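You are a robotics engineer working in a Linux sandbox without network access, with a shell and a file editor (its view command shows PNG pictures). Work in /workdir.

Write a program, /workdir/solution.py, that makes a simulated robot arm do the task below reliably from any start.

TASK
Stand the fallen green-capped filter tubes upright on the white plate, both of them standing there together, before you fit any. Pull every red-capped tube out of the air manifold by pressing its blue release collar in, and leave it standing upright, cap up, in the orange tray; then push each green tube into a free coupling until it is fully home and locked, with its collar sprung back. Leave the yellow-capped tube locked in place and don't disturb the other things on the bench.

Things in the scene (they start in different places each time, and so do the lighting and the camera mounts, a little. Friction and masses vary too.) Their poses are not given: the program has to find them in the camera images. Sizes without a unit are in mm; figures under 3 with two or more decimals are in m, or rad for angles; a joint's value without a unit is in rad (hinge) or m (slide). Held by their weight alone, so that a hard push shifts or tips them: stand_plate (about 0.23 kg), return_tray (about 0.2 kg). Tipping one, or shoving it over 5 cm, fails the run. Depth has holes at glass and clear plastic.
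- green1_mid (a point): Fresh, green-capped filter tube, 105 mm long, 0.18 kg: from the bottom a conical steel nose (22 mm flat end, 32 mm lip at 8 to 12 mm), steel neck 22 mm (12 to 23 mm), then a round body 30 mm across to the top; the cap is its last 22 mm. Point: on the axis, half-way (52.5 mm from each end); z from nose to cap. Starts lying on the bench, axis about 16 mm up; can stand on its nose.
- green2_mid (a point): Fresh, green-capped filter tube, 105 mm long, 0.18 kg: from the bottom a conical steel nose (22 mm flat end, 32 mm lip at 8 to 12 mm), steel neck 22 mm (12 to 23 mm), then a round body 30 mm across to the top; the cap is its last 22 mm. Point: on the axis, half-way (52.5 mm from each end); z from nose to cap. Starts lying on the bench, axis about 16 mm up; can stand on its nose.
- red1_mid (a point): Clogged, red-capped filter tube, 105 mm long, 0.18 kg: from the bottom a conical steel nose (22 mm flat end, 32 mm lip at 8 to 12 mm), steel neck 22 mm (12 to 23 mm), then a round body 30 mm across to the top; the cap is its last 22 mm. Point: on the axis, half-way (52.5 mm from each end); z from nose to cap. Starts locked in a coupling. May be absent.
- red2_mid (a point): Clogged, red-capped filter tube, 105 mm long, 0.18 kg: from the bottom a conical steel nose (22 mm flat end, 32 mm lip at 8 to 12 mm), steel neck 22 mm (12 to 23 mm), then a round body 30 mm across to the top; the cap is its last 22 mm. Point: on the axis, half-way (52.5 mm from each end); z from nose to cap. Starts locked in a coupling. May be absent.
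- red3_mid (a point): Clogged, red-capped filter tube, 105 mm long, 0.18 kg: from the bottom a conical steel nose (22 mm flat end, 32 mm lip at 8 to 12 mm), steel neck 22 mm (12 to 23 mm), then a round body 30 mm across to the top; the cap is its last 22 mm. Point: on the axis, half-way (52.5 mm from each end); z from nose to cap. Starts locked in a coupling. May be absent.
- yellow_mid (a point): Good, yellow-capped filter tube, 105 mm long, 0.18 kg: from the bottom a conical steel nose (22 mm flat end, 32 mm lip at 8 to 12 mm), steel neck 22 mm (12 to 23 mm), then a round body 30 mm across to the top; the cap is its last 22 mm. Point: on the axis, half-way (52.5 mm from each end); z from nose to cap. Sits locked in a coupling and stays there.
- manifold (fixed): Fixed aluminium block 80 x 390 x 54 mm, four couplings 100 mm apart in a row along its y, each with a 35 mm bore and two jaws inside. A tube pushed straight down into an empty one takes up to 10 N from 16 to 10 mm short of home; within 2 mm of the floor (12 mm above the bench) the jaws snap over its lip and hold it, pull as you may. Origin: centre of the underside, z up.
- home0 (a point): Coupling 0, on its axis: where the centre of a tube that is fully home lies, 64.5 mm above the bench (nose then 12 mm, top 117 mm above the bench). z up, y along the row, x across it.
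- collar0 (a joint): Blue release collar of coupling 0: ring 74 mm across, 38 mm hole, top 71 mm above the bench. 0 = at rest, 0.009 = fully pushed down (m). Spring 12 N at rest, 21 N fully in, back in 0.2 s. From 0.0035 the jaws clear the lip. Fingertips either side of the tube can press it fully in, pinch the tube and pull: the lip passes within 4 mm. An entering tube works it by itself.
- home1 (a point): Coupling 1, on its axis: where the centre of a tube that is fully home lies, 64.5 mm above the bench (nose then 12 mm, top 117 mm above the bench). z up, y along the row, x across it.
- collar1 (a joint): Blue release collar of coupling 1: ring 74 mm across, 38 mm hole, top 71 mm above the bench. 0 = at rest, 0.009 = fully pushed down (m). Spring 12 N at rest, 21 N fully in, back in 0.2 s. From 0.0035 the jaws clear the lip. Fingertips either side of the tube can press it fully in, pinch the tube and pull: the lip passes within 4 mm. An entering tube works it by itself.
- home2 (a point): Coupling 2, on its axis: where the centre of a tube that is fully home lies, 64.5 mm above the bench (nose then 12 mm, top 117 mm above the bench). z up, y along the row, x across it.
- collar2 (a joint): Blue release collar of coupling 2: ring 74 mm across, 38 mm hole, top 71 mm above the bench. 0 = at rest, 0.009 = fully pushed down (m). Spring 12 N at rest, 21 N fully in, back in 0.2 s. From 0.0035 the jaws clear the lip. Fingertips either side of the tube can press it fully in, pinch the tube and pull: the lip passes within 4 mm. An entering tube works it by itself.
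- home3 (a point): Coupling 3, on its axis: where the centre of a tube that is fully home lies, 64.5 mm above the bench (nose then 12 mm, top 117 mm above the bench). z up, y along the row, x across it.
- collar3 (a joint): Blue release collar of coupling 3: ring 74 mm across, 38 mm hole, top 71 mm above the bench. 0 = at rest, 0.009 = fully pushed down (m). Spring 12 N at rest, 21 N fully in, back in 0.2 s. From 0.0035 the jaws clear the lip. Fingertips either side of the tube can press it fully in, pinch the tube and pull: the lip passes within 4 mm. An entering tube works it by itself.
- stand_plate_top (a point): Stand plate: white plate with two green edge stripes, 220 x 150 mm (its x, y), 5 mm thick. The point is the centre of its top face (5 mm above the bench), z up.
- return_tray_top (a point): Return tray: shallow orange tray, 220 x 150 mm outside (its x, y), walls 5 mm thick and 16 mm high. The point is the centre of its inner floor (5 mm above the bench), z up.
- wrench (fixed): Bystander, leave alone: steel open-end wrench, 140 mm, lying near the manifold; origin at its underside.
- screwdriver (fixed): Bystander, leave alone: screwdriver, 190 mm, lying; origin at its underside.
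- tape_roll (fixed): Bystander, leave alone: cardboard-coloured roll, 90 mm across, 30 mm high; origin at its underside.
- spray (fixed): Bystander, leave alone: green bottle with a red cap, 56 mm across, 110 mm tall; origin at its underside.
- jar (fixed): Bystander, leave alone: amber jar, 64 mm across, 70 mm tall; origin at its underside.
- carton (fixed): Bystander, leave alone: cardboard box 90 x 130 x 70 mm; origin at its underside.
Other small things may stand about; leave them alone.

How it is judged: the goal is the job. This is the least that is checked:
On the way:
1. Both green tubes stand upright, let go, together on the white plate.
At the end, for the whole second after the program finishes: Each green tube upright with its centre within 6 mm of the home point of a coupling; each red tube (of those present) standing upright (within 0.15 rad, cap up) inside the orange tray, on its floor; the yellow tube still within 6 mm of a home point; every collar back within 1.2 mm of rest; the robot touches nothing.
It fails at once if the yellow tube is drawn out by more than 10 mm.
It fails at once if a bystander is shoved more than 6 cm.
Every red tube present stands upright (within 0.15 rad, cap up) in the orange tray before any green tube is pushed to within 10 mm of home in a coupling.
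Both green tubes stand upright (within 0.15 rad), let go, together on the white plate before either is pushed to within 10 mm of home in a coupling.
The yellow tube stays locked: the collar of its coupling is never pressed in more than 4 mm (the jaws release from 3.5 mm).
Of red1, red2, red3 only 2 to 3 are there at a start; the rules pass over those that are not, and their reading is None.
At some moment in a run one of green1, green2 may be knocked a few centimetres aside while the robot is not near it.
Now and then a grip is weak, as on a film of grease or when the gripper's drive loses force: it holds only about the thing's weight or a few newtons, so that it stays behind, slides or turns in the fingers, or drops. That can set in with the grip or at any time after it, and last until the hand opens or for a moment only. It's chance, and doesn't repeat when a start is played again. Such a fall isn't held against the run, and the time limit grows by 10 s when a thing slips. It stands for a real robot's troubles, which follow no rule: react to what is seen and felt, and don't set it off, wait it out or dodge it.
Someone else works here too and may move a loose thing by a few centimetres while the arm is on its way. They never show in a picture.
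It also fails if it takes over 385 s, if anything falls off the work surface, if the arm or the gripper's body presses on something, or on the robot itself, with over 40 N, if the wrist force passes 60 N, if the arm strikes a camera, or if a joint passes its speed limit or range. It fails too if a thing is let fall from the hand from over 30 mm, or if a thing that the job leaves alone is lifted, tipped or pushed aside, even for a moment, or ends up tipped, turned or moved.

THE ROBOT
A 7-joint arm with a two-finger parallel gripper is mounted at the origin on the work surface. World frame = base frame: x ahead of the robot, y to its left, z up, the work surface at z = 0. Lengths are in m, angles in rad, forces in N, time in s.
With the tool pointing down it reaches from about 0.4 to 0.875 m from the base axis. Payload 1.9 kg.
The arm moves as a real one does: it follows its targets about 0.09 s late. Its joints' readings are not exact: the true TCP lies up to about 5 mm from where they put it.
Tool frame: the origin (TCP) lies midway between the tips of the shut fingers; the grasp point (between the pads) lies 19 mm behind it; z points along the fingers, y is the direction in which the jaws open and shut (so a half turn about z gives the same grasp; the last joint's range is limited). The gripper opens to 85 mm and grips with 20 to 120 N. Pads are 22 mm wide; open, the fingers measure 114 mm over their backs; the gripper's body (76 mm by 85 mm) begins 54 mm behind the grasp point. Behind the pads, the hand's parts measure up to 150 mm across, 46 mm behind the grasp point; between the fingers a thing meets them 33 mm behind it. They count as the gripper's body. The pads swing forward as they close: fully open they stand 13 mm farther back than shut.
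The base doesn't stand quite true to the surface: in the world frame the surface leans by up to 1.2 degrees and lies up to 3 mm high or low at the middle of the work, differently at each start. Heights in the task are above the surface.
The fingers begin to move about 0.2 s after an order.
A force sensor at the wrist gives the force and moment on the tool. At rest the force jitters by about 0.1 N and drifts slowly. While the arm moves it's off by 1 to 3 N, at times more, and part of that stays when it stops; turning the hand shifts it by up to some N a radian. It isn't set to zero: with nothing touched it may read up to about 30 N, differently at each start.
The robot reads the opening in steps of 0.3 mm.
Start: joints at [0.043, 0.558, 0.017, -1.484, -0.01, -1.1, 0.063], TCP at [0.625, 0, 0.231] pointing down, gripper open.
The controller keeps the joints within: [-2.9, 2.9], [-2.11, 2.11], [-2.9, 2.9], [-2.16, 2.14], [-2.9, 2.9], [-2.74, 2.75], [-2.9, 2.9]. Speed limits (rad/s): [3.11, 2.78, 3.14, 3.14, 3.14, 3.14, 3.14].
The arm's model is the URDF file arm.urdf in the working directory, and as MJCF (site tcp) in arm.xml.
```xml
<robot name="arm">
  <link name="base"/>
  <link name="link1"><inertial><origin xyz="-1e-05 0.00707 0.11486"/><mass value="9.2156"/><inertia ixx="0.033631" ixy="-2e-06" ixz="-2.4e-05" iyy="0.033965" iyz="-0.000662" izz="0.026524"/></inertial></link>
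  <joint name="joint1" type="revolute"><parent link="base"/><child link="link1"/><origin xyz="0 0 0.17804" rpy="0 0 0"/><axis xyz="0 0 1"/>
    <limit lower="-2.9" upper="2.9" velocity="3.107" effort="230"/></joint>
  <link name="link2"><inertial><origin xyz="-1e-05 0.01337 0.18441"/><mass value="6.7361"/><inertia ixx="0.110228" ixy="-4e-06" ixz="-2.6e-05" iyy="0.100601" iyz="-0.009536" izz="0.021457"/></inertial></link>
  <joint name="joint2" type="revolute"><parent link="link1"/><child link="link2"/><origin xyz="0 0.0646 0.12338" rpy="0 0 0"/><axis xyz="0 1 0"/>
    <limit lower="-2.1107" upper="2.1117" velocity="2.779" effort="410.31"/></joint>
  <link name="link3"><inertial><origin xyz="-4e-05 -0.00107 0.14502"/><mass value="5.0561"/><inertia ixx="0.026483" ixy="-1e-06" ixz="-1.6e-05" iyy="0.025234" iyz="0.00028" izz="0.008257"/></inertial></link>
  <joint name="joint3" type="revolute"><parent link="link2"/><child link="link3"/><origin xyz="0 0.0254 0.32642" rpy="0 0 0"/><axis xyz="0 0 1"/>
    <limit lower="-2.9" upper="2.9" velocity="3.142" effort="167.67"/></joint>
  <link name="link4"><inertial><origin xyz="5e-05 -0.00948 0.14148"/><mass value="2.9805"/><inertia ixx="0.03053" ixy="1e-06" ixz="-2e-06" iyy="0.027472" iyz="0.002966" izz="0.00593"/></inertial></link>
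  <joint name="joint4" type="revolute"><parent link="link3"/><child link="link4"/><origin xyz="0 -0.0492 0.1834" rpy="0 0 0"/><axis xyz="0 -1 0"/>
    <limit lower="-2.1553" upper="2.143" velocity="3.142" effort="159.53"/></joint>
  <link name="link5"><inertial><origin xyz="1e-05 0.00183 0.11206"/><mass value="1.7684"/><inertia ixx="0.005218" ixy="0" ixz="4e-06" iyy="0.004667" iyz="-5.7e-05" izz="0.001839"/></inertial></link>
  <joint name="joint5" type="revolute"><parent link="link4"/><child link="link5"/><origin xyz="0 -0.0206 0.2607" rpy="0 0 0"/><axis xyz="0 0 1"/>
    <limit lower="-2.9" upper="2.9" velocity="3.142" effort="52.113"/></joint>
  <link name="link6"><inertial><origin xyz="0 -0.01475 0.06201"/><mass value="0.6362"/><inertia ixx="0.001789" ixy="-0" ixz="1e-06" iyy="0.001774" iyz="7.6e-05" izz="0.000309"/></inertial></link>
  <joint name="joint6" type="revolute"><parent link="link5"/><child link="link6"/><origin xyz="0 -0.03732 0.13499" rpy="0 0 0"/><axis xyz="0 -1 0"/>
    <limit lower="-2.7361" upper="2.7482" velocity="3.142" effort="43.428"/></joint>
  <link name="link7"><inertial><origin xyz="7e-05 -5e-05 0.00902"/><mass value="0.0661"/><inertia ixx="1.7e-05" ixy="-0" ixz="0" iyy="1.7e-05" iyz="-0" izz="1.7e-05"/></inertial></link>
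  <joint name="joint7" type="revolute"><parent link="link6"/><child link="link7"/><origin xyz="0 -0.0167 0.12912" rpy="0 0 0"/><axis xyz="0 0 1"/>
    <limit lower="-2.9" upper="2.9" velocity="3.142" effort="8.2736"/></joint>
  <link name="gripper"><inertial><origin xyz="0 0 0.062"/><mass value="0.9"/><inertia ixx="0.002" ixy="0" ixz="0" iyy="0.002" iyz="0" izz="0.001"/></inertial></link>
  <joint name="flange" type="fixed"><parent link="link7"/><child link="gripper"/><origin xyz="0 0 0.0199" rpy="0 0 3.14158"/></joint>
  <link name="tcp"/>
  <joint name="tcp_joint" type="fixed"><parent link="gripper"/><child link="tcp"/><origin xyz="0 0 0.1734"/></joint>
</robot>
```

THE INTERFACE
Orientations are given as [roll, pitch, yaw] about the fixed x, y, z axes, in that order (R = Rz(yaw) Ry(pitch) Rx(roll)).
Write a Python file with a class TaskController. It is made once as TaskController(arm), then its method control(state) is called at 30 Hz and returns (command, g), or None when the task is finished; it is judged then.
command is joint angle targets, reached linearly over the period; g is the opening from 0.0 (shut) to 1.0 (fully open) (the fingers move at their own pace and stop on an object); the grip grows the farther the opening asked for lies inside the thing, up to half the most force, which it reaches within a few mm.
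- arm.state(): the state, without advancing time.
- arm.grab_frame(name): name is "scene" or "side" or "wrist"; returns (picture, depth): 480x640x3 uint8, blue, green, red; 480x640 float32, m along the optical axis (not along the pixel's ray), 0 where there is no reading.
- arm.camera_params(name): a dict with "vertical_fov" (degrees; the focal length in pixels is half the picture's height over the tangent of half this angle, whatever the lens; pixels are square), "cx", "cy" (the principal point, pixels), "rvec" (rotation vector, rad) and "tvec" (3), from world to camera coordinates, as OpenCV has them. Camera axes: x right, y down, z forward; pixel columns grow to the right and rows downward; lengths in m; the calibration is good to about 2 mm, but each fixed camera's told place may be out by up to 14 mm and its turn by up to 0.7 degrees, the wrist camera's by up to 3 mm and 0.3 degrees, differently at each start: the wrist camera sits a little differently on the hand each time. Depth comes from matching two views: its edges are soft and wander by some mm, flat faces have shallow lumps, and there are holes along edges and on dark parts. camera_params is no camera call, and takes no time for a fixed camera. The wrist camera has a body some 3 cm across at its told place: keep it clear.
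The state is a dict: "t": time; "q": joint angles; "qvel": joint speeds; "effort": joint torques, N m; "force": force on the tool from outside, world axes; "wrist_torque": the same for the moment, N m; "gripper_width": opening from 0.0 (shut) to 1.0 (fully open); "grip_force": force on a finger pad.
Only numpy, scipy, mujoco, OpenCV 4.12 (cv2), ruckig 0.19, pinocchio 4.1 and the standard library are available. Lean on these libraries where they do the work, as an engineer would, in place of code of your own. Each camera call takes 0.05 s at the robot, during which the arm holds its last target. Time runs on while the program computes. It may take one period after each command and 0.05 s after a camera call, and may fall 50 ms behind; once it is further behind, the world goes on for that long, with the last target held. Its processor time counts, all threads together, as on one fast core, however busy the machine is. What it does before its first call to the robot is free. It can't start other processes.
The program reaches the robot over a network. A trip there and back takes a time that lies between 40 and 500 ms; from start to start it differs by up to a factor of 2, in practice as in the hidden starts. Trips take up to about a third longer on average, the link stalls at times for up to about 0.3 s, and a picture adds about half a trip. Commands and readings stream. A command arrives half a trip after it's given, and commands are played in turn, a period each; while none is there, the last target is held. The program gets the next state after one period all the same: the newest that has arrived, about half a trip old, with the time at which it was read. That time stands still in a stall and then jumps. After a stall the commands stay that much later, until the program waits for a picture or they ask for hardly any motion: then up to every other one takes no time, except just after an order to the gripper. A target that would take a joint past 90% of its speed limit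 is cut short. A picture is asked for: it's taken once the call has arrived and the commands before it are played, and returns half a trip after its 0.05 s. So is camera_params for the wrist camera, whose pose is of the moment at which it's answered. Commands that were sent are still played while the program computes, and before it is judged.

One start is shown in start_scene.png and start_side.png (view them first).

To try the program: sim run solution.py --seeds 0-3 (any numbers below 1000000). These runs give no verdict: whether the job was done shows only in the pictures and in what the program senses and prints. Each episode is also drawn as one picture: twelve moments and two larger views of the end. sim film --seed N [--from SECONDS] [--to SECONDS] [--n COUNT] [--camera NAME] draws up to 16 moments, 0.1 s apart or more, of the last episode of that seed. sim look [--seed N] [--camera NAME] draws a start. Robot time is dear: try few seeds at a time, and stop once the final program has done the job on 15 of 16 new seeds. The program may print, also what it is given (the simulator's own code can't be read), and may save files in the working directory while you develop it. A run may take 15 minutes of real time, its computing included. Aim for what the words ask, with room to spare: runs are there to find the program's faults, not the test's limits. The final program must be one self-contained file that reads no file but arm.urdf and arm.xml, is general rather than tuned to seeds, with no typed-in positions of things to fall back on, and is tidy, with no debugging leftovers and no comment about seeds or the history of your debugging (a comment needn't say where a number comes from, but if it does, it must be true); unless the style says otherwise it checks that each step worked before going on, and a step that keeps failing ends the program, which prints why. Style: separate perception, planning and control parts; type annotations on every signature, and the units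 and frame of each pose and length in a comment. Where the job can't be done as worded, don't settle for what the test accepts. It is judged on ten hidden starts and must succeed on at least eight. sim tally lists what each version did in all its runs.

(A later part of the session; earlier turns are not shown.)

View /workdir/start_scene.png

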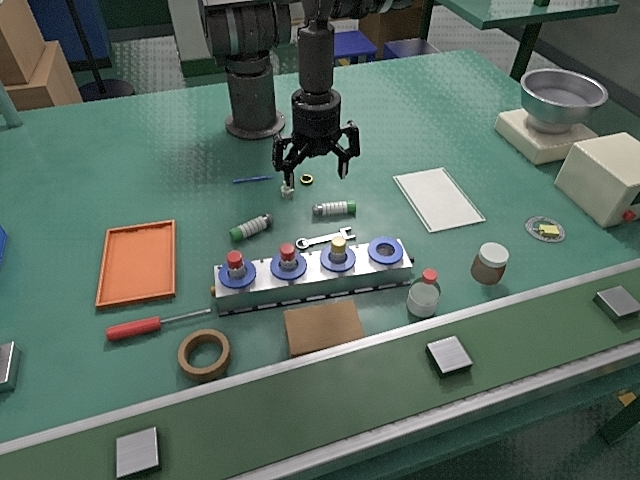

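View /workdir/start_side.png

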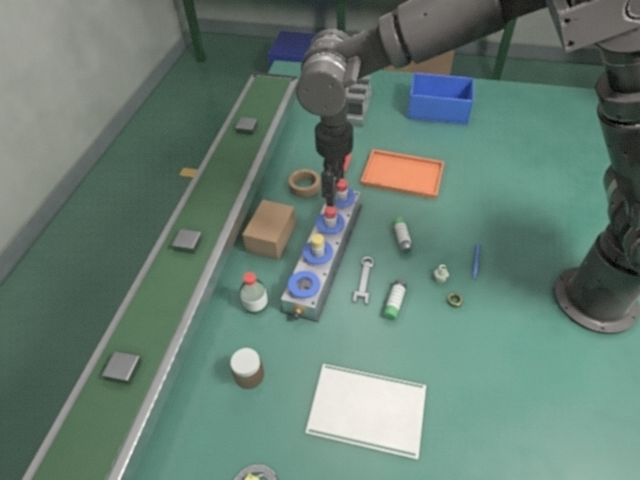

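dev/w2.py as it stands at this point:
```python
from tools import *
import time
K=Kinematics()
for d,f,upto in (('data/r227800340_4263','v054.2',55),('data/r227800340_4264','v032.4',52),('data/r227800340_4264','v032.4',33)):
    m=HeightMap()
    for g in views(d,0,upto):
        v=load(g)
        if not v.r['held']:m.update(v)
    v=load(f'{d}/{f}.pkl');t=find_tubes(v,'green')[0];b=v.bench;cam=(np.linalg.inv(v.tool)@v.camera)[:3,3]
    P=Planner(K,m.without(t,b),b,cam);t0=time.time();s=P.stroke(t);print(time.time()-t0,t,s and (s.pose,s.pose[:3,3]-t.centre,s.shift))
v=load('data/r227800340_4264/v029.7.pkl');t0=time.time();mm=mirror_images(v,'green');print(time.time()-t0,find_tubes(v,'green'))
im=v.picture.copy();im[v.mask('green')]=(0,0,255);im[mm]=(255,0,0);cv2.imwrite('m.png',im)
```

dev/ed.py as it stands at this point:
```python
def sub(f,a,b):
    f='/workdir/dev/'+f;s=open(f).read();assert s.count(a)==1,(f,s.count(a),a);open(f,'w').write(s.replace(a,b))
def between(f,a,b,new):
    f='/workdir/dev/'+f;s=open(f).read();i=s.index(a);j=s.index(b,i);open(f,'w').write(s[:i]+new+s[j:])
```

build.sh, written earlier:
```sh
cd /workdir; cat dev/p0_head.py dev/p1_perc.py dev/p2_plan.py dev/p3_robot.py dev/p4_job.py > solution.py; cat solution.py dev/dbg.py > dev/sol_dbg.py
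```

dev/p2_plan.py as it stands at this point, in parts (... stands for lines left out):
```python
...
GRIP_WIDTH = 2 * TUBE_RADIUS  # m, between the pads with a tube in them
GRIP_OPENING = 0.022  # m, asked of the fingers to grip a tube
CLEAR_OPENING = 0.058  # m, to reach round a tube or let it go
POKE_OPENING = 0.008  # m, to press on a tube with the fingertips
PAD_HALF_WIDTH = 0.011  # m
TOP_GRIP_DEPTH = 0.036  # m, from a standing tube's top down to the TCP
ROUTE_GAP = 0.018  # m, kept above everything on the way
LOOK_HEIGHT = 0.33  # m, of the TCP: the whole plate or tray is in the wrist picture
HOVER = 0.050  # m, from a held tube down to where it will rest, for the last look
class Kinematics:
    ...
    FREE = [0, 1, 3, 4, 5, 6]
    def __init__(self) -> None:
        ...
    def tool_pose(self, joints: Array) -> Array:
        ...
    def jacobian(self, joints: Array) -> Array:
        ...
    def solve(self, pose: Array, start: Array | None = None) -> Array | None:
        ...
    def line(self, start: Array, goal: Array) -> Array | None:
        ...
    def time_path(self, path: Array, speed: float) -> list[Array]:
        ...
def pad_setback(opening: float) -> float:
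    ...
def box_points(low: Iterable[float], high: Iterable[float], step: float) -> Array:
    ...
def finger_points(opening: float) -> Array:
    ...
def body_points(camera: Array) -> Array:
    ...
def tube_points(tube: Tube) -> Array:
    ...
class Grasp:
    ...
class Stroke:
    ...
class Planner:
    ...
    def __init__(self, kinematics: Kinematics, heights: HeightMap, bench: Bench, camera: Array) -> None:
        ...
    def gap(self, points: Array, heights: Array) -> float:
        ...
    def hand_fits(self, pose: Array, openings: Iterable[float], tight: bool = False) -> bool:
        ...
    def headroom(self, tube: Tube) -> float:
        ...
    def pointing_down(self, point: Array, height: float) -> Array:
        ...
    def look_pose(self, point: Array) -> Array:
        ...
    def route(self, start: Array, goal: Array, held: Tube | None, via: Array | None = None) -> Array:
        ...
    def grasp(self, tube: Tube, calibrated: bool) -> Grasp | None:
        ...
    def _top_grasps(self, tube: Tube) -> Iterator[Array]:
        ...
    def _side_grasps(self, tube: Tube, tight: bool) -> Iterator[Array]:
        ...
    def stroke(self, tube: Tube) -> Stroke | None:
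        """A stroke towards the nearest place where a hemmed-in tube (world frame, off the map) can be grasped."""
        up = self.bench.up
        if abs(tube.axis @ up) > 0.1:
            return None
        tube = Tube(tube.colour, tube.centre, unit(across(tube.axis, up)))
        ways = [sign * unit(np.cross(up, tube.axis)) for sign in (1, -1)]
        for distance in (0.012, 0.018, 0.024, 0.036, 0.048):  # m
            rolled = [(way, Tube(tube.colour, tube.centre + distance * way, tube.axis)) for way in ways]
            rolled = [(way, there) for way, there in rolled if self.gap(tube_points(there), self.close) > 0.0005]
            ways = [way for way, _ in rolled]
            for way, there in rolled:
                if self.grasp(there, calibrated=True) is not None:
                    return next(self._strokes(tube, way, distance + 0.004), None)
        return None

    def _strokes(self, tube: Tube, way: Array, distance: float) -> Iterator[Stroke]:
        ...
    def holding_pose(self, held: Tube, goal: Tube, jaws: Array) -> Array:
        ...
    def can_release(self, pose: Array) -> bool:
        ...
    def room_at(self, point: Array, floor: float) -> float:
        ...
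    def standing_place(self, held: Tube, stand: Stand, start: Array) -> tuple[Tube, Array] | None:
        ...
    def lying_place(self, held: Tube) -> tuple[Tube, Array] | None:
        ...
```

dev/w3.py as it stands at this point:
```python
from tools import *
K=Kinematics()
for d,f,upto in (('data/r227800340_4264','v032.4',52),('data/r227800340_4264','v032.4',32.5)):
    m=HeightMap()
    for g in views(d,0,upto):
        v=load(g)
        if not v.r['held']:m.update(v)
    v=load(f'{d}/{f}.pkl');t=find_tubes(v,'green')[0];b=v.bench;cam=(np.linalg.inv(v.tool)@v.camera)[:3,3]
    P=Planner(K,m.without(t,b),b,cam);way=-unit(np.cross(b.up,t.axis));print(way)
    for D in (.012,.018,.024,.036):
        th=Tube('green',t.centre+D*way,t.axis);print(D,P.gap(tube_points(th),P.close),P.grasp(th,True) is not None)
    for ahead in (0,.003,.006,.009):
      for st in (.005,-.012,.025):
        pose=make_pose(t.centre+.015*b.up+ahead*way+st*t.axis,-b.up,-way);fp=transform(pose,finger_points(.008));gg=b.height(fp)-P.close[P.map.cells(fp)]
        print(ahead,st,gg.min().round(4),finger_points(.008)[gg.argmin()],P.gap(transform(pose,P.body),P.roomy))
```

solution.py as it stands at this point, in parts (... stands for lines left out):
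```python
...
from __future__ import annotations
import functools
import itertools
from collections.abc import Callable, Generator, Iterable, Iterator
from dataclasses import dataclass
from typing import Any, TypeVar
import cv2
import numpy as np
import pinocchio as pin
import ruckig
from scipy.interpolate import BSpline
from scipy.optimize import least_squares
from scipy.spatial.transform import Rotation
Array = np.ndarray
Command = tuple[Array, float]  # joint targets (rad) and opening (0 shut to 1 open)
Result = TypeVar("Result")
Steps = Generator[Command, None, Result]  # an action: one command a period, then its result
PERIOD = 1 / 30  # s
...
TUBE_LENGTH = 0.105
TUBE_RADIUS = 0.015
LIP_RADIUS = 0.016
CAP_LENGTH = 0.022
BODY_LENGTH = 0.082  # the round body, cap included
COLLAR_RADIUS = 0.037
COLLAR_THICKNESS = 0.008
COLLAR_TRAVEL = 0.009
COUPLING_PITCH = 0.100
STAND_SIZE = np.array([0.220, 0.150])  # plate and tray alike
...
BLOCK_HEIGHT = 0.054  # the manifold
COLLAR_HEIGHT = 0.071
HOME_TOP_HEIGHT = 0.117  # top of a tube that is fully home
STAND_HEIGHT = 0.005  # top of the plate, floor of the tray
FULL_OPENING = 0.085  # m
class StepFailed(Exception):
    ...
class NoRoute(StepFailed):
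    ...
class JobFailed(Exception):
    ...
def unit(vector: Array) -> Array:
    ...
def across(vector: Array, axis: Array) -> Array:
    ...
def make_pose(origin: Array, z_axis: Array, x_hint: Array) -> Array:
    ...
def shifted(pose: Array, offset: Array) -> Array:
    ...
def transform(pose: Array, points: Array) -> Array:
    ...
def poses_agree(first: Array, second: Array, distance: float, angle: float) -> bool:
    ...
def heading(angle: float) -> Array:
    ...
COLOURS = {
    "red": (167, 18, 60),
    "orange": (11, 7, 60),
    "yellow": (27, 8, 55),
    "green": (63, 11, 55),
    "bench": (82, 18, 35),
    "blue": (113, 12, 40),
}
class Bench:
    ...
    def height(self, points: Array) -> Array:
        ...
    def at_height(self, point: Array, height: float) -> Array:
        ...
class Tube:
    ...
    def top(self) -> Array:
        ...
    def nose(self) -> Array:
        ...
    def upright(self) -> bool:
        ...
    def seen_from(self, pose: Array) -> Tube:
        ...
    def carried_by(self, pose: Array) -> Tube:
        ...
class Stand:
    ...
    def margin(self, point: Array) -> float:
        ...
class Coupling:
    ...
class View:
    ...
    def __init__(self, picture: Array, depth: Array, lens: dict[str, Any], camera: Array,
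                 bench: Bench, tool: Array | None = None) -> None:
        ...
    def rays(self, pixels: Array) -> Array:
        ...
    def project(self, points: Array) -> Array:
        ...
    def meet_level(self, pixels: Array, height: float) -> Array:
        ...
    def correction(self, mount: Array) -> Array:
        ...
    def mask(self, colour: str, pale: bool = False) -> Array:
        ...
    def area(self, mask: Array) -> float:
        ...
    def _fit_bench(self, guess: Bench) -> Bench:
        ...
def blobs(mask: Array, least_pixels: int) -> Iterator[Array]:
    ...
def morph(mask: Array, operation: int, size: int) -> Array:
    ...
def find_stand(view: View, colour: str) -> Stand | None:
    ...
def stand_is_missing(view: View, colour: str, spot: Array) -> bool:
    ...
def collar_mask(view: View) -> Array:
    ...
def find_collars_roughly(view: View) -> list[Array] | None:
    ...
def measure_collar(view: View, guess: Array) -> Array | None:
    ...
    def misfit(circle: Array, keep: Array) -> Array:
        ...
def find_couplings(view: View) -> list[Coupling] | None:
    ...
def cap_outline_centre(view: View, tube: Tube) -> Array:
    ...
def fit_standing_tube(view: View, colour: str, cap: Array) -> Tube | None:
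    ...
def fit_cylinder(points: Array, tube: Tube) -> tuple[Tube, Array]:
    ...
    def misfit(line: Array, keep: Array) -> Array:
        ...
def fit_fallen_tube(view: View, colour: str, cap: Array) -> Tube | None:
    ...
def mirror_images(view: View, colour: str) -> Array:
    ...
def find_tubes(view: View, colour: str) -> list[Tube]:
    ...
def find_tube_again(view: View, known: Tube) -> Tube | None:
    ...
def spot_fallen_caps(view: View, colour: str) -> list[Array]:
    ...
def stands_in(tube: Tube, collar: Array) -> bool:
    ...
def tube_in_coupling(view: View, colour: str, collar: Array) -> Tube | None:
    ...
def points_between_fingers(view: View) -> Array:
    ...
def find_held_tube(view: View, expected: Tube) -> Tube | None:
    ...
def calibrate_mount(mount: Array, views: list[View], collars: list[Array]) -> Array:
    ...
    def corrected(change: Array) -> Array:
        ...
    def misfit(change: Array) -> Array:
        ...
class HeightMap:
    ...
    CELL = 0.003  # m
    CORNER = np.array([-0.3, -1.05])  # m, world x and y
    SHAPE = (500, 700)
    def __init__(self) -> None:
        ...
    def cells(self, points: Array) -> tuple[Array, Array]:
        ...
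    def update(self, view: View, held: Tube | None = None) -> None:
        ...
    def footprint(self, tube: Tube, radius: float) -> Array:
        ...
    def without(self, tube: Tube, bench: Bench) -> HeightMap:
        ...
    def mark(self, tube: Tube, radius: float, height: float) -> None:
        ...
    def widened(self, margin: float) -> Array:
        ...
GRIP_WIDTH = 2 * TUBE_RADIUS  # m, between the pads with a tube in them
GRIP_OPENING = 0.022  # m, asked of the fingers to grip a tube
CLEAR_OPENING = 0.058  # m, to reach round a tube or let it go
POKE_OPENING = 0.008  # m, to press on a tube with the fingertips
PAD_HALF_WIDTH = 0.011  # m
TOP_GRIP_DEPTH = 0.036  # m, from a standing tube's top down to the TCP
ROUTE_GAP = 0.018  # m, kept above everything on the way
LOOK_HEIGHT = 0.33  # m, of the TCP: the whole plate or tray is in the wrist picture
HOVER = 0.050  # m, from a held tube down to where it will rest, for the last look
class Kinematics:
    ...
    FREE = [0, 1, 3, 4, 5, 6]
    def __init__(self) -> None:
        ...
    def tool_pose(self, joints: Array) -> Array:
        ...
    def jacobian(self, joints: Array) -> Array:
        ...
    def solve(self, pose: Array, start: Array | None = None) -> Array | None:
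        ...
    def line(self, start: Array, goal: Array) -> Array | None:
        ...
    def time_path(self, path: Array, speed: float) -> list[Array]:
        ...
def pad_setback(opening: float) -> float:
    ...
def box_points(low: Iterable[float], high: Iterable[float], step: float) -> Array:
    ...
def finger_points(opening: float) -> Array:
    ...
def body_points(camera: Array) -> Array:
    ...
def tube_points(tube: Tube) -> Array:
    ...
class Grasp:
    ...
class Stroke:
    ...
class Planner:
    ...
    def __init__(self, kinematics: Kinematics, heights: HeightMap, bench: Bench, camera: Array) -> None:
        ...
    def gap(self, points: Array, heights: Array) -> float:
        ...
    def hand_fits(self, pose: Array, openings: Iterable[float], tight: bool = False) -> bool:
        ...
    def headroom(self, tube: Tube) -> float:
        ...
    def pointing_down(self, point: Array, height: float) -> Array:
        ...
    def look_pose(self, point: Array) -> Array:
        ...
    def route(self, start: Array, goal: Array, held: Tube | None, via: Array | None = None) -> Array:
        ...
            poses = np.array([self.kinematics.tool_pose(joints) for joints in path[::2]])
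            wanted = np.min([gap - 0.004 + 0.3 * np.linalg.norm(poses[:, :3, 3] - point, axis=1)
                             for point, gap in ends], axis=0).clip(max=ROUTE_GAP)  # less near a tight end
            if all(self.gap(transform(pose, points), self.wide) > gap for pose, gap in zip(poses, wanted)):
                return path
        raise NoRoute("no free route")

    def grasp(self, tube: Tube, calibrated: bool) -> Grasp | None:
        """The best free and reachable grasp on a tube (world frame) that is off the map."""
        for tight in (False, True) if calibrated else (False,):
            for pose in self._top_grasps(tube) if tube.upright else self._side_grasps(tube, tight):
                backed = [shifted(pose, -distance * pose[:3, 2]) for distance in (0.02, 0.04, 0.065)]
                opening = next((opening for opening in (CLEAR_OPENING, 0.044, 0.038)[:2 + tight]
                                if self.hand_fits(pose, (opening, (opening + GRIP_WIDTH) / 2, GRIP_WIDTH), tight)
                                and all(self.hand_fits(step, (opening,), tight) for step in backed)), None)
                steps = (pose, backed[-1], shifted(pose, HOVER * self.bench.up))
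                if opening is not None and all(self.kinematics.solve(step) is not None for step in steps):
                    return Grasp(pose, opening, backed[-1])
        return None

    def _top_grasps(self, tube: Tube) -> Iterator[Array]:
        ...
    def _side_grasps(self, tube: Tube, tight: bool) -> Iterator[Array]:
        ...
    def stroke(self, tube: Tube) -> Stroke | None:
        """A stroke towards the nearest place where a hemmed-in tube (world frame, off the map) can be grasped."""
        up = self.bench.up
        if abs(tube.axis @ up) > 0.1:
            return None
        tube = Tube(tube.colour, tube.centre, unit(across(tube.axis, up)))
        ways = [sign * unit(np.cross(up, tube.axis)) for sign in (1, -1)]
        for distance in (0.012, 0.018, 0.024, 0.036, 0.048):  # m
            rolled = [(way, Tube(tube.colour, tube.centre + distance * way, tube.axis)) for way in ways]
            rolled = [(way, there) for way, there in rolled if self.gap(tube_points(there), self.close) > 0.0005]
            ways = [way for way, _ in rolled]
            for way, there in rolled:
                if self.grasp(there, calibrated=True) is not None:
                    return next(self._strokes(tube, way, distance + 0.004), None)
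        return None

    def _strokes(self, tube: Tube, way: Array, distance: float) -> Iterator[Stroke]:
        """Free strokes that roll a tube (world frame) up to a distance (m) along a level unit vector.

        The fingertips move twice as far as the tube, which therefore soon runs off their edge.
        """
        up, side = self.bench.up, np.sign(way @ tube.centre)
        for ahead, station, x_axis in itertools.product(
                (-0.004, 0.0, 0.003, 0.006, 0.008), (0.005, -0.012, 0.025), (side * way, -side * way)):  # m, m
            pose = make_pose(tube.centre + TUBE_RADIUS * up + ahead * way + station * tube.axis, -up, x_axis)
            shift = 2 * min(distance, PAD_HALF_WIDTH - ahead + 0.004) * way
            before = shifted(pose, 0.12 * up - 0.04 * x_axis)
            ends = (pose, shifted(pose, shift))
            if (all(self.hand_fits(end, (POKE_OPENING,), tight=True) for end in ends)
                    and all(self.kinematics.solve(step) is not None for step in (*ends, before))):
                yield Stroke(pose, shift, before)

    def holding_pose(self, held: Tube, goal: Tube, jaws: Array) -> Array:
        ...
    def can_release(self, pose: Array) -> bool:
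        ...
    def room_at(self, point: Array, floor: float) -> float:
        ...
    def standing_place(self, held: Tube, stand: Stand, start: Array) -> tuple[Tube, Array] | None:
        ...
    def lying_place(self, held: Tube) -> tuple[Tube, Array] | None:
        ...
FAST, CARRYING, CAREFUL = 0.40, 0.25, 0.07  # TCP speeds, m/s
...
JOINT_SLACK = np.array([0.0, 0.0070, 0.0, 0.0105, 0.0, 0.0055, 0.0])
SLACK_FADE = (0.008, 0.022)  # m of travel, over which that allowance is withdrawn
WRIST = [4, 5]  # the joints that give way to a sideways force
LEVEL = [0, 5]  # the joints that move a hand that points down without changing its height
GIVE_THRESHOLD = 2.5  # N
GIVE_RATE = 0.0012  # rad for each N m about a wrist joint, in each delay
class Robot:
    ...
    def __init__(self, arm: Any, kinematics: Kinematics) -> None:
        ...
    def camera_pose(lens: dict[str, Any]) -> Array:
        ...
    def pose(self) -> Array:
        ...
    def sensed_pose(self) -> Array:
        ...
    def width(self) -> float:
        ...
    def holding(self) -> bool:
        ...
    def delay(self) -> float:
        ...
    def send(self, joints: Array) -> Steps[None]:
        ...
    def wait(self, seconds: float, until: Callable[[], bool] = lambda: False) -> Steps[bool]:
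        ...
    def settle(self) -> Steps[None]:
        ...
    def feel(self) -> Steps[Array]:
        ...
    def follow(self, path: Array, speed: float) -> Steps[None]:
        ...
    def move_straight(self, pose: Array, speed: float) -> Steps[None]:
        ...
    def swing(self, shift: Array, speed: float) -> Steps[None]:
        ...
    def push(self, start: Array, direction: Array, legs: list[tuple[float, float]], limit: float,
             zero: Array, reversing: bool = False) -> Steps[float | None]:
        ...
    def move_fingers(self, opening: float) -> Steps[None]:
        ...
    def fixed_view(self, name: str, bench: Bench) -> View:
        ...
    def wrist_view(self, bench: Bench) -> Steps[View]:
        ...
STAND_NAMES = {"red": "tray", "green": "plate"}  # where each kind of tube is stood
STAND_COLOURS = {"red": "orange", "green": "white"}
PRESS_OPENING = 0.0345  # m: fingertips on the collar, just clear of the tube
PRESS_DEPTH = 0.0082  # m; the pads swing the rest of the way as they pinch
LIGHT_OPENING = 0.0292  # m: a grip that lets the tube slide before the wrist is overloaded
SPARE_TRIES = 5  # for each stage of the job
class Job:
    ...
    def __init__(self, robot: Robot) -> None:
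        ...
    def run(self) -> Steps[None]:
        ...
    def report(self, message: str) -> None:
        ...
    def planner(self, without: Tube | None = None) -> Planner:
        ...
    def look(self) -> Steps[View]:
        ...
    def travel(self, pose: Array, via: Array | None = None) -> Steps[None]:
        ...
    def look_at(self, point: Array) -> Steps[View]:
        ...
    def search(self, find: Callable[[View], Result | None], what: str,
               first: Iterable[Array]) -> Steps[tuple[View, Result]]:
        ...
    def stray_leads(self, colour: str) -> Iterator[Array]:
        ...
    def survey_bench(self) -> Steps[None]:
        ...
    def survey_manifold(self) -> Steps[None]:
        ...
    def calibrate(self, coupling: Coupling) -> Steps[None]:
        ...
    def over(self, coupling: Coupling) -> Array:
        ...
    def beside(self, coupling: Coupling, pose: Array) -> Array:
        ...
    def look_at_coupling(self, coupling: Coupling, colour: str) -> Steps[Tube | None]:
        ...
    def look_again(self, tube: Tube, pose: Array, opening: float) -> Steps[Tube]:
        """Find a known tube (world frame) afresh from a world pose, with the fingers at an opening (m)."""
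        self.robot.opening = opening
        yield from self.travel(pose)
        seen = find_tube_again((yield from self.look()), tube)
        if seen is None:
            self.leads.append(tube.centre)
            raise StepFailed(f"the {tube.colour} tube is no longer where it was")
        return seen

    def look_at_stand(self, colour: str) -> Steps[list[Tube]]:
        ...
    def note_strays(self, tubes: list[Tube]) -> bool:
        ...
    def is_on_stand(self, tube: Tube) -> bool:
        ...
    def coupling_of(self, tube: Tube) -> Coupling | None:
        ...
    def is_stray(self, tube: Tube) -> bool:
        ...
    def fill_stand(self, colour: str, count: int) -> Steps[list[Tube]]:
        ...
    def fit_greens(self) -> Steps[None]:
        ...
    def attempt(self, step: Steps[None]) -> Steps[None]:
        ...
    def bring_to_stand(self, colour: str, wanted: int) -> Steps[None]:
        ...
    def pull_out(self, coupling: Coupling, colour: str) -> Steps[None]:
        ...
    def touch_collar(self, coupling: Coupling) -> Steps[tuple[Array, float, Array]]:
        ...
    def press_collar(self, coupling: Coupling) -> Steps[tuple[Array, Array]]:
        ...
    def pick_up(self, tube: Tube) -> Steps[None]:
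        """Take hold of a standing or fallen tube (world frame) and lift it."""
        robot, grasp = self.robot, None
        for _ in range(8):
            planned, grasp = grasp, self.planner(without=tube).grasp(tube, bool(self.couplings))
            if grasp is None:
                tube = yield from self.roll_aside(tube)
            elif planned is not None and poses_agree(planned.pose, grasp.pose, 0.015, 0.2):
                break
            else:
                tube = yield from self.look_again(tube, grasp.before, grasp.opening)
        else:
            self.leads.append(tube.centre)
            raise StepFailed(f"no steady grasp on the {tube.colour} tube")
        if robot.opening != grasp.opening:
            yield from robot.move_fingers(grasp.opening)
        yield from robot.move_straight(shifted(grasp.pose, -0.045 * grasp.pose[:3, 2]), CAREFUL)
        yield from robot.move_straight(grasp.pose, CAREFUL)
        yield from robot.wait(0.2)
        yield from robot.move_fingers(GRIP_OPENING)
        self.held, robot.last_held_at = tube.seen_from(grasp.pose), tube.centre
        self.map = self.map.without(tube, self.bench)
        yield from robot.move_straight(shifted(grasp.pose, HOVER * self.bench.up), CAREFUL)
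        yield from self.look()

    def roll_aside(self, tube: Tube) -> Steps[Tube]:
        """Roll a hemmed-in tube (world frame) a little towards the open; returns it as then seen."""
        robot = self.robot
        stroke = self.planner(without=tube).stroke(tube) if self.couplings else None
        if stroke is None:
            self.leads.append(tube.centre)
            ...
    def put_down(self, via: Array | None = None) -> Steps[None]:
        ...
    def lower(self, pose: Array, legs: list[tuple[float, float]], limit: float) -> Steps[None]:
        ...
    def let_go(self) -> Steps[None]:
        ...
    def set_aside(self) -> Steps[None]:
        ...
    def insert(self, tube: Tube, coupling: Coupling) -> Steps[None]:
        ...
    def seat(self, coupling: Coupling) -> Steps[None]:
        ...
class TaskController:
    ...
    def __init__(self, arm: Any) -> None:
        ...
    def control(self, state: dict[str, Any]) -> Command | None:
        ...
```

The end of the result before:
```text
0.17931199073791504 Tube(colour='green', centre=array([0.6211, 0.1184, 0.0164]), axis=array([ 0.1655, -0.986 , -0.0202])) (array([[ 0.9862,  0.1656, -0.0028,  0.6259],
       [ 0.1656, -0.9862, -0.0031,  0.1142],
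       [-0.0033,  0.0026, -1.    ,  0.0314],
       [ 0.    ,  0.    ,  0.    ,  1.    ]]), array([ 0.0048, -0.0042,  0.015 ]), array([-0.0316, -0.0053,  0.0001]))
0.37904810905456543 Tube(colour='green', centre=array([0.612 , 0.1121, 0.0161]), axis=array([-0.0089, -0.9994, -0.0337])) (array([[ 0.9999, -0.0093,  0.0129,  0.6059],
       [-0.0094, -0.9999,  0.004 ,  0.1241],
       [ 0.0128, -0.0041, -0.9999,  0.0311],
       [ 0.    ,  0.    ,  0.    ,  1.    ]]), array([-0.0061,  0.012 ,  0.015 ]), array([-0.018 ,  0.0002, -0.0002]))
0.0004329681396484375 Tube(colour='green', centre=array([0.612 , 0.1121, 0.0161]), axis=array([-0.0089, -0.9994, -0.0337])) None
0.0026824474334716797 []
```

```bash
cd /workdir && sed -i 's/self.close) > 0.0005\]/self.close) > -0.001]/' dev/p2_plan.py && sh dev/build.sh && python3 dev/w2.py | tail -6 && sim run dev/sol_dbg.py --seeds 100,102 2>&1 | tail -70
```

```text
0.35129404067993164 Tube(colour='green', centre=array([0.612 , 0.1121, 0.0161]), axis=array([-0.0089, -0.9994, -0.0337])) (array([[ 0.9999, -0.0093,  0.0129,  0.6059],
       [-0.0094, -0.9999,  0.004 ,  0.1241],
       [ 0.0128, -0.0041, -0.9999,  0.0311],
       [ 0.    ,  0.    ,  0.    ,  1.    ]]), array([-0.0061,  0.012 ,  0.015 ]), array([-0.018 ,  0.0002, -0.0002]))
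0.0005965232849121094 Tube(colour='green', centre=array([0.612 , 0.1121, 0.0161]), axis=array([-0.0089, -0.9994, -0.0337])) None
0.0033659934997558594 []
  peaks (forces smoothed over 0.04 s; joint_speed as a share of its limit): {'wrist_N': 26.62, 'joint_speed': 0.53}; upsets: ['green2 knocked at 7.6 s']
  printed:
    DIR data/r228121223_9412
      3.8 s  0 of 2 green tubes stand on the plate
      9.5 s  trouble: the green tube is no longer where it was
     12.2 s  the couplings hold [None, 'red', 'red', 'yellow']
     27.8 s  0 of 2 green tubes stand on the plate
          47.1 contact at 0.1 grip 13
     50.9 s  1 of 2 green tubes stand on the plate
          59.0 contact at -0.3 grip 2
     63.6 s  rolled the green tube 17 mm aside
     81.9 s  trouble: no steady grasp on the green tube
     84.3 s  1 of 2 green tubes stand on the plate
    102.9 s  trouble: no steady grasp on the green tube
    105.4 s  1 of 2 green tubes stand on the plate
          127.3 contact at 0.2 grip 13
    132.2 s  1 of 2 green tubes stand on the plate
          150.1 contact at -0.0 grip 14
    153.8 s  2 of 2 green tubes stand on the plate
    156.9 s  0 of 2 red tubes stand on the tray
          181.3 contact at -0.9 grip 23
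    184.9 s  1 of 2 red tubes stand on the tray
          211.2 contact at 0.3 grip 23
    214.7 s  2 of 2 red tubes stand on the tray
    217.8 s  2 of 2 green tubes stand on the plate
          236.1 contact at 53.7 grip 23
    239.0 s  green tube -0.4 mm short of home, collar 0.4 mm in
    241.2 s  1 of 1 green tubes stand on the plate
          259.9 contact at 53.6 grip 23
    262.8 s  green tube -0.2 mm short of home, collar 0.2 mm in
    264.9 s  2 of 2 red tubes stand on the tray
    264.9 s  done: red tubes in the tray, green tubes locked
    delay 0.42030333333333125 mount [ 0.0761  0.014  -0.1415]
seed 102: ran (253.06 s, 7.68 s of it while the program computed)
  peaks (forces smoothed over 0.04 s; joint_speed as a share of its limit): {'wrist_N': 27.63, 'joint_speed': 0.53}; upsets: ['green1 was moved 26 mm at 7.5 s', 'green2 knocked at 12.1 s']
  printed:
    DIR data/r228121317_9414
      3.7 s  0 of 2 green tubes stand on the plate
          22.9 contact at 0.5 grip 13
     27.0 s  1 of 2 green tubes stand on the plate
     30.0 s  trouble: the green tube is no longer where it was
     32.6 s  the couplings hold ['red', 'red', 'yellow', 'red']
     47.8 s  1 of 2 green tubes stand on the plate
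          63.9 contact at 0.6 grip 2
     67.8 s  rolled the green tube 13 mm aside
          72.7 contact at -1.7 grip 2
     77.4 s  rolled the green tube 18 mm aside
          90.9 contact at 1.3 grip 14
     95.2 s  1 of 2 green tubes stand on the plate
          112.0 contact at 6.7 grip 15
    115.8 s  2 of 2 green tubes stand on the plate
    118.8 s  0 of 3 red tubes stand on the tray
          141.6 contact at 1.4 grip 23
    145.1 s  1 of 3 red tubes stand on the tray
          167.5 contact at -3.0 grip 23
    171.0 s  2 of 3 red tubes stand on the tray
          196.3 contact at 3.6 grip 23
    199.8 s  3 of 3 red tubes stand on the tray
    202.8 s  2 of 2 green tubes stand on the plate
          222.2 contact at 57.8 grip 23
    225.1 s  green tube -0.2 mm short of home, collar 0.2 mm in
    227.0 s  1 of 1 green tubes stand on the plate
          246.6 contact at 60.6 grip 23
    249.4 s  green tube -0.4 mm short of home, collar 0.2 mm in
    251.6 s  3 of 3 red tubes stand on the tray
    251.6 s  done: red tubes in the tray, green tubes locked
    delay 0.3819700000000001 mount [ 0.0727  0.0142 -0.1448]
seed 100 drawn, picture: /workdir/pics/film_37_100.png
seed 102 drawn, picture: /workdir/pics/film_37_102.png
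2 run
```

```bash
cd /workdir && python3 -c "
from dev.tools import *
sheet('data/r228121223_9412',52,131,'m2.png',6,.45);show('data/r228121317_9414',59,77)
for d in ('data/r228121223_9412','data/r228121317_9414'):
  L=[l for l in log(d) if 'roll_aside' in l['tag'] and 'look' not in l['tag']];f0=L[0]['force']
  for tag,g in itertools.groupby(L,key=lambda l:l['tag']):
    G=list(g);F=np.array([l['force']-f0 for l in G]);print(round(G[0]['t'],1),tag.split('roll_aside')[1],F.min(0).round(1),F.max(0).round(1))
"; sed -i 's/(\.012,\.018,\.024,\.036)/(.012,.018,.024,.036)/; s/32.5))/33))/; s/way=-unit/t=Tube("green",t.centre,unit(across(t.axis,b.up)));print(b.height(t.centre));way=-unit/' dev/w3.py; python3 dev/w3.py | grep -v '\[.*\] '
```

View /workdir/m2.png

```text
52.7 /move_straight/follow [-1.8  0.   0. ] [0.5 2.6 2.2]
56.0 /feel/settle/wait [-1.1  1.2  0.4] [-0.3  2.   1.2]
56.5 /feel [-0.7  1.8  1. ] [-0.3  1.9  1.2]
56.6 /_push/push [-1.1  1.3  0.6] [-0.2  2.2  4.6]
59.0 /swing/follow [-1.9  2.2  4.5] [-0.1  8.8 13. ]
61.0 /move_straight/follow [-1.5  0.  -0.3] [0.8 6.5 7.5]
57.3 /move_straight/follow [-1.5 -1.9 -1. ] [0.8 0.  1.6]
61.0 /feel/settle/wait [-0.6 -1.8 -0.8] [ 0.2 -0.1  0.1]
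61.3 /feel [-0.5 -1.3 -0. ] [-0.4 -1.2  0. ]
61.5 /_push/push [-1.  -1.7 -0.5] [-0.1 -1.1  3.8]
63.9 /swing/follow [-1.9 -2.5  3. ] [ 0.4 -0.1 13.7]
65.2 /move_straight/follow [-1.6 -2.5 -1.3] [0.7 0.4 4.5]
70.7 /feel/settle/wait [-0.8 -2.  -0.4] [-0.1 -1.1  0.5]
71.1 /feel [-0.5 -1.4  0. ] [-0.2 -1.3  0.3]
71.2 /_push/push [-0.8 -1.8 -0.5] [-0.2 -1.1  3.7]
72.7 /swing/follow [-1.  -2.2  3.1] [ 0.5  1.3 12.7]
74.8 /move_straight/follow [-1.8 -2.  -1.7] [ 0.4 -0.1  2.8]
0.015217436296304575
[-0.9999  0.0094 -0.0128]
0.012 0.0030644310178318196 False
0.018 0.003064431017831818 True
0.024 0.0030644310178318188 True
0.036 0.0030644310178318188 True
0.015217436296304575
[-0.9999  0.0094 -0.0128]
0.012 -0.0015649548159409428 False
0.018 -0.0016676170833666848 False
0.024 0.0030644310178318188 True
0.036 -0.0018729416182181671 True
```

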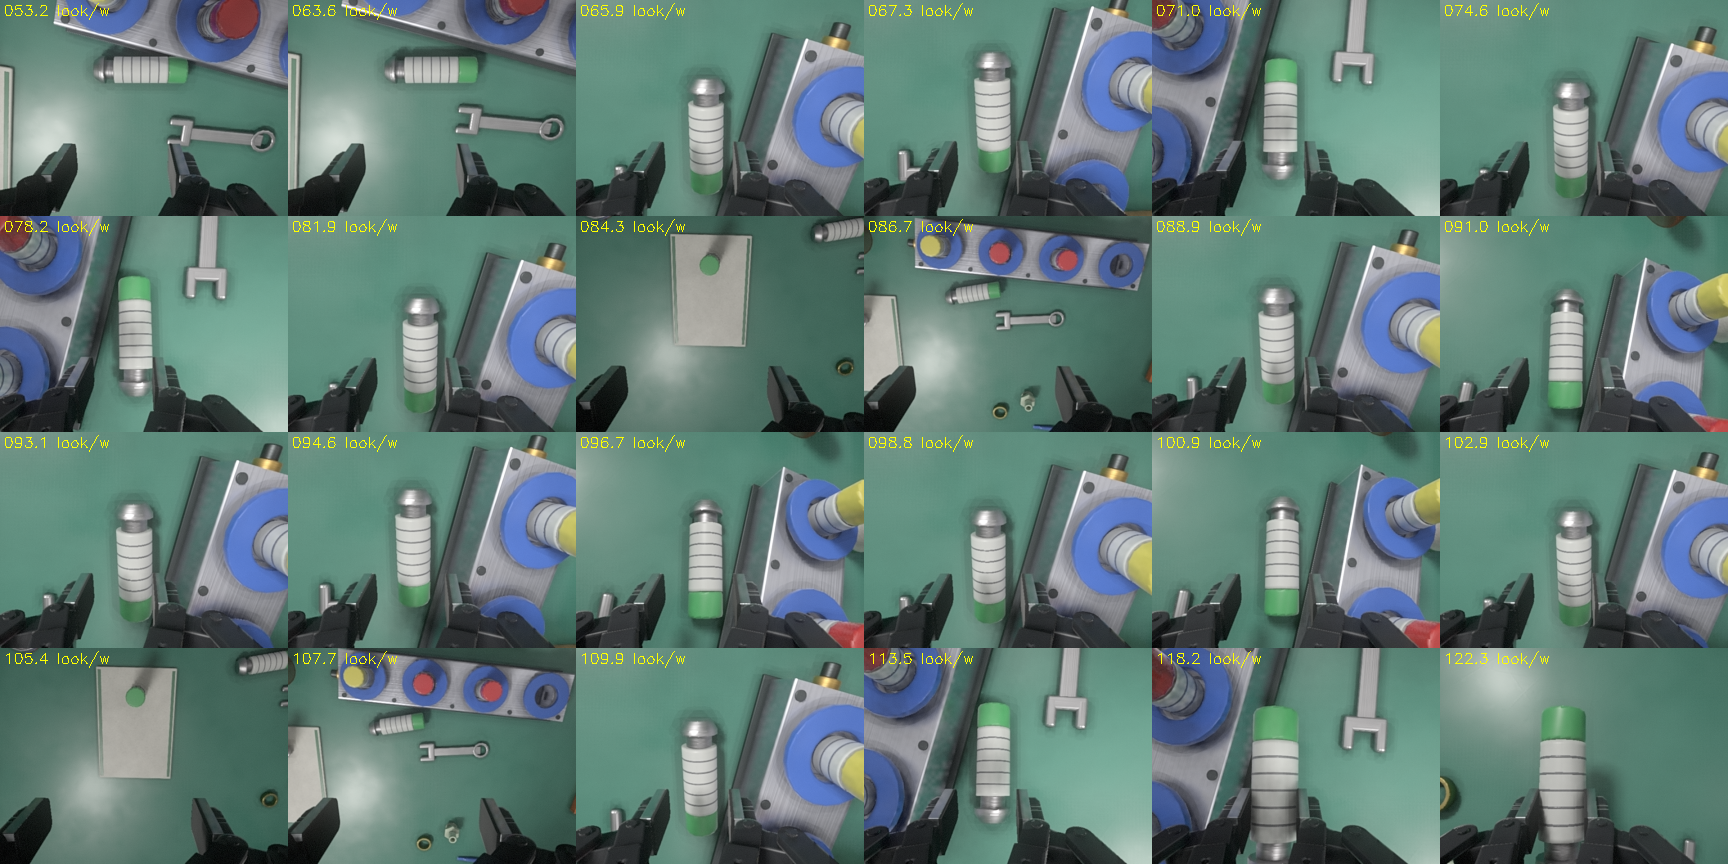

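```bash
cd /workdir && cat > dev/e22.py <<'E'
from ed import *
between('p2_plan.py','    def grasp(self','                backed = ','''    def grasp(self, tube: Tube, calibrated: bool, like: Grasp | None = None) -> Grasp | None:
        """The best free and reachable grasp on a tube (world frame) that is off the map.

        like: only grasps close to this one will do.
        """
        for tight in (False, True) if calibrated else (False,):
            for pose in self._top_grasps(tube) if tube.upright else self._side_grasps(tube, tight):
                if like is not None and not poses_agree(like.pose, pose, 0.015, 0.2):
                    continue
''')
between('p2_plan.py','''        tube = Tube(tube.colour, tube.centre, unit(across(tube.axis, up)))''','    def _strokes','''        tube = Tube(tube.colour, tube.centre, unit(across(tube.axis, up)))
        for distance, sign in itertools.product((0.012, 0.018, 0.024, 0.036, 0.048), (1, -1)):  # m
            way = sign * np.cross(up, tube.axis)
            run = box_points((0.012, -0.011, -TUBE_LENGTH / 2), (0.012 + distance, 0.011, TUBE_LENGTH / 2), 0.005)
            rolled = Tube(tube.colour, tube.centre + distance * way, tube.axis)
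            if (self.gap(transform(make_pose(tube.centre, tube.axis, way), run), self.close) > 0
                    and self.grasp(rolled, calibrated=True) is not None):
                return next(self._strokes(tube, way, distance + 0.004), None)
        return None

''')
between('p4_job.py','''        robot, grasp = self.robot, None
''','''        else:
            self.leads.append(tube.centre)
            raise StepFailed(f"no steady''','''        robot, grasp, calibrated = self.robot, None, bool(self.couplings)
        for _ in range(7):
            planner = self.planner(without=tube)
            if grasp is not None and (grasp := planner.grasp(tube, calibrated, like=grasp)) is not None:
                break  # a close look has confirmed it
            grasp = planner.grasp(tube, calibrated)
            if grasp is None:
                tube = yield from self.roll_aside(tube)
            else:
                tube = yield from self.look_again(tube, grasp.before, grasp.opening)
''')
E
cd dev && python3 e22.py && cd .. && sh dev/build.sh && awk 'length>120' solution.py; python3 dev/w2.py | grep -o "None$\|\]), array.*"; cat >> dev/w3.py <<'E'
# how often is a tube flush against the wall rollable, all along the row
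    cs=[c.collar for c in find_couplings(v)];row=unit(cs[3]-cs[0]);out=np.cross(row,b.up)
    for side in (-1,1):
      for sg in (1,-1):
        s=''
        for a in np.arange(-.05,.36,.025):
            th=Tube('red',b.at_height(cs[0]+a*row+side*(.04+.016)*out,.0155),sg*row);s+='G' if P.grasp(th,True) else 'r' if P.stroke(th) else '.'
        print('side',side,s)
E
python3 dev/w3.py | grep side
```

```text
]), array([ 0.0048, -0.0042,  0.015 ]), array([-0.0316, -0.0053,  0.0001]))
]), array([-0.0061,  0.012 ,  0.015 ]), array([-0.018 ,  0.0002, -0.0002]))
]), array([-0.0061,  0.012 ,  0.015 ]), array([-0.018 ,  0.0002, -0.0002]))
side -1 G...........rrrrG
side -1 GG..........rrrrG
side 1 ......rrrrrrrr..G
side 1 ......rrrrrrrrr.G
side -1 Grr.........r...G
side -1 GGrr........r...G
side 1 ......rrrrrrrr..G
side 1 ......rrrrrrrrr.G
```

```bash
cd /workdir && python3 - <<'E'
import sys;sys.path.insert(0,'dev')
from ed import *
sub('p2_plan.py','(0.012, -0.011, -TUBE_LENGTH / 2), (0.012 + distance','(0.008, -0.011, -TUBE_LENGTH / 2), (0.008 + distance')
sub('p2_plan.py','distance + 0.004), None','distance + 0.002), None')
E
sh dev/build.sh; cat >> dev/w3.py <<'E'
    for a in np.arange(-.05,.36,.025):
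        th=Tube('red',b.at_height(cs[0]+a*row-(.04+.016)*out,.0155),row);way=-out;s=''
        for D in (.012,.018,.024,.030,.036):
            run=box_points((.008,-.011,-.0525),(.008+D,.011,.0525),.005)
            s+=f" {P.gap(transform(make_pose(th.centre,row,way),run),P.close)*1e3:6.1f}"+('G' if P.grasp(Tube('red',th.centre+D*way,row),True) else '.')
        print('side',round(a,3),s,next(P._strokes(th,way,.02),None) is not None)
E
python3 dev/w3.py | grep side
```

```text
side -1 G..........rrrrrG
side -1 GG..r.......rrrrG
side 1 ......rrrrrrrr..G
side 1 ......rrrrrrrrr.G
side -0.05     4.4G    4.4G    4.4G    4.4G    4.4G True
side -0.025     4.4.    4.4G    4.4G    4.4G    4.4G False
side 0.0     4.4.    4.4G    4.4G   -2.7G   -3.1G False
side 0.025     4.4.    4.4.    4.4G   -3.1G   -4.2G False
side 0.05     4.4.    4.4.    4.4.   -3.1G   -4.2G False
side 0.075     4.4.    4.4.    4.4.   -3.1.   -4.2. True
side 0.1     4.4.    4.4.   -3.5.   -4.0.   -4.1. True
side 0.125     4.4.    0.4.   -4.1.   -4.3.   -4.4. True
side 0.15     4.4.    0.4.   -4.5G   -4.5G   -4.5G True
side 0.175     4.4.    0.3.   -4.5G   -4.5G   -4.5G True
side 0.2     4.4.    0.3.   -4.5G   -4.5G   -4.5G True
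side 0.225     4.4.    0.3G   -4.3G   -4.3G   -4.5G True
side 0.25     4.4.    4.4G    4.4G    4.4G    4.4G True
side 0.275     4.4.    4.4G    4.4G    4.4G    4.4G True
side 0.3     4.4.    4.4G    4.4G    4.4G    4.4G True
side 0.325     4.4G    4.4G    4.4G    4.4G    4.4G True
side 0.35     4.4G    4.4G    4.4G    4.4G    4.4G True
side -1 Grrr........r...G
side -1 GGrrr.......r...G
side 1 ......rrrrrrrr..G
side 1 ......rrrrrrrrr.G
side -0.05     4.4G    4.4G    4.4G    4.4G    4.4G True
side -0.025     4.4.    4.4G    4.4G    4.4G    4.4G True
side 0.0     4.4.    4.4G    0.7G   -2.2G   -2.5G True
side 0.025     4.4.    4.4.    0.7G   -2.5G   -3.7G True
side 0.05     4.4.    4.4.    0.6.   -2.6G   -3.7G True
side 0.075     4.4.    4.4.    0.6.   -2.6.   -3.8. True
side 0.1     4.4.    4.4.   -4.9.   -5.0.   -5.0. True
side 0.125     4.4.   -0.0.   -4.9.   -5.1.   -5.1G True
side 0.15     4.4.   -0.1.   -4.9G   -5.1G   -5.1G True
side 0.175     4.4.   -0.1.   -3.9G   -5.1G   -5.1G True
side 0.2     4.4.   -0.0.   -3.9G   -5.2G   -5.2G True
side 0.225     4.4.   -0.1.   -3.8G   -3.8G   -3.3G True
side 0.25     4.4.    4.4.    4.4G    4.4G    4.4G True
side 0.275    -0.4.   -0.4.   -0.4G   -0.4G   -0.4G True
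side 0.3    -0.4.   -0.4.   -0.4G   -0.4G   -0.4G True
side 0.325     4.4.   -0.5.   -0.5.    4.4G   -0.5G False
side 0.35     4.4G   -0.5G   -0.5G   -0.5G   -0.5G True
```

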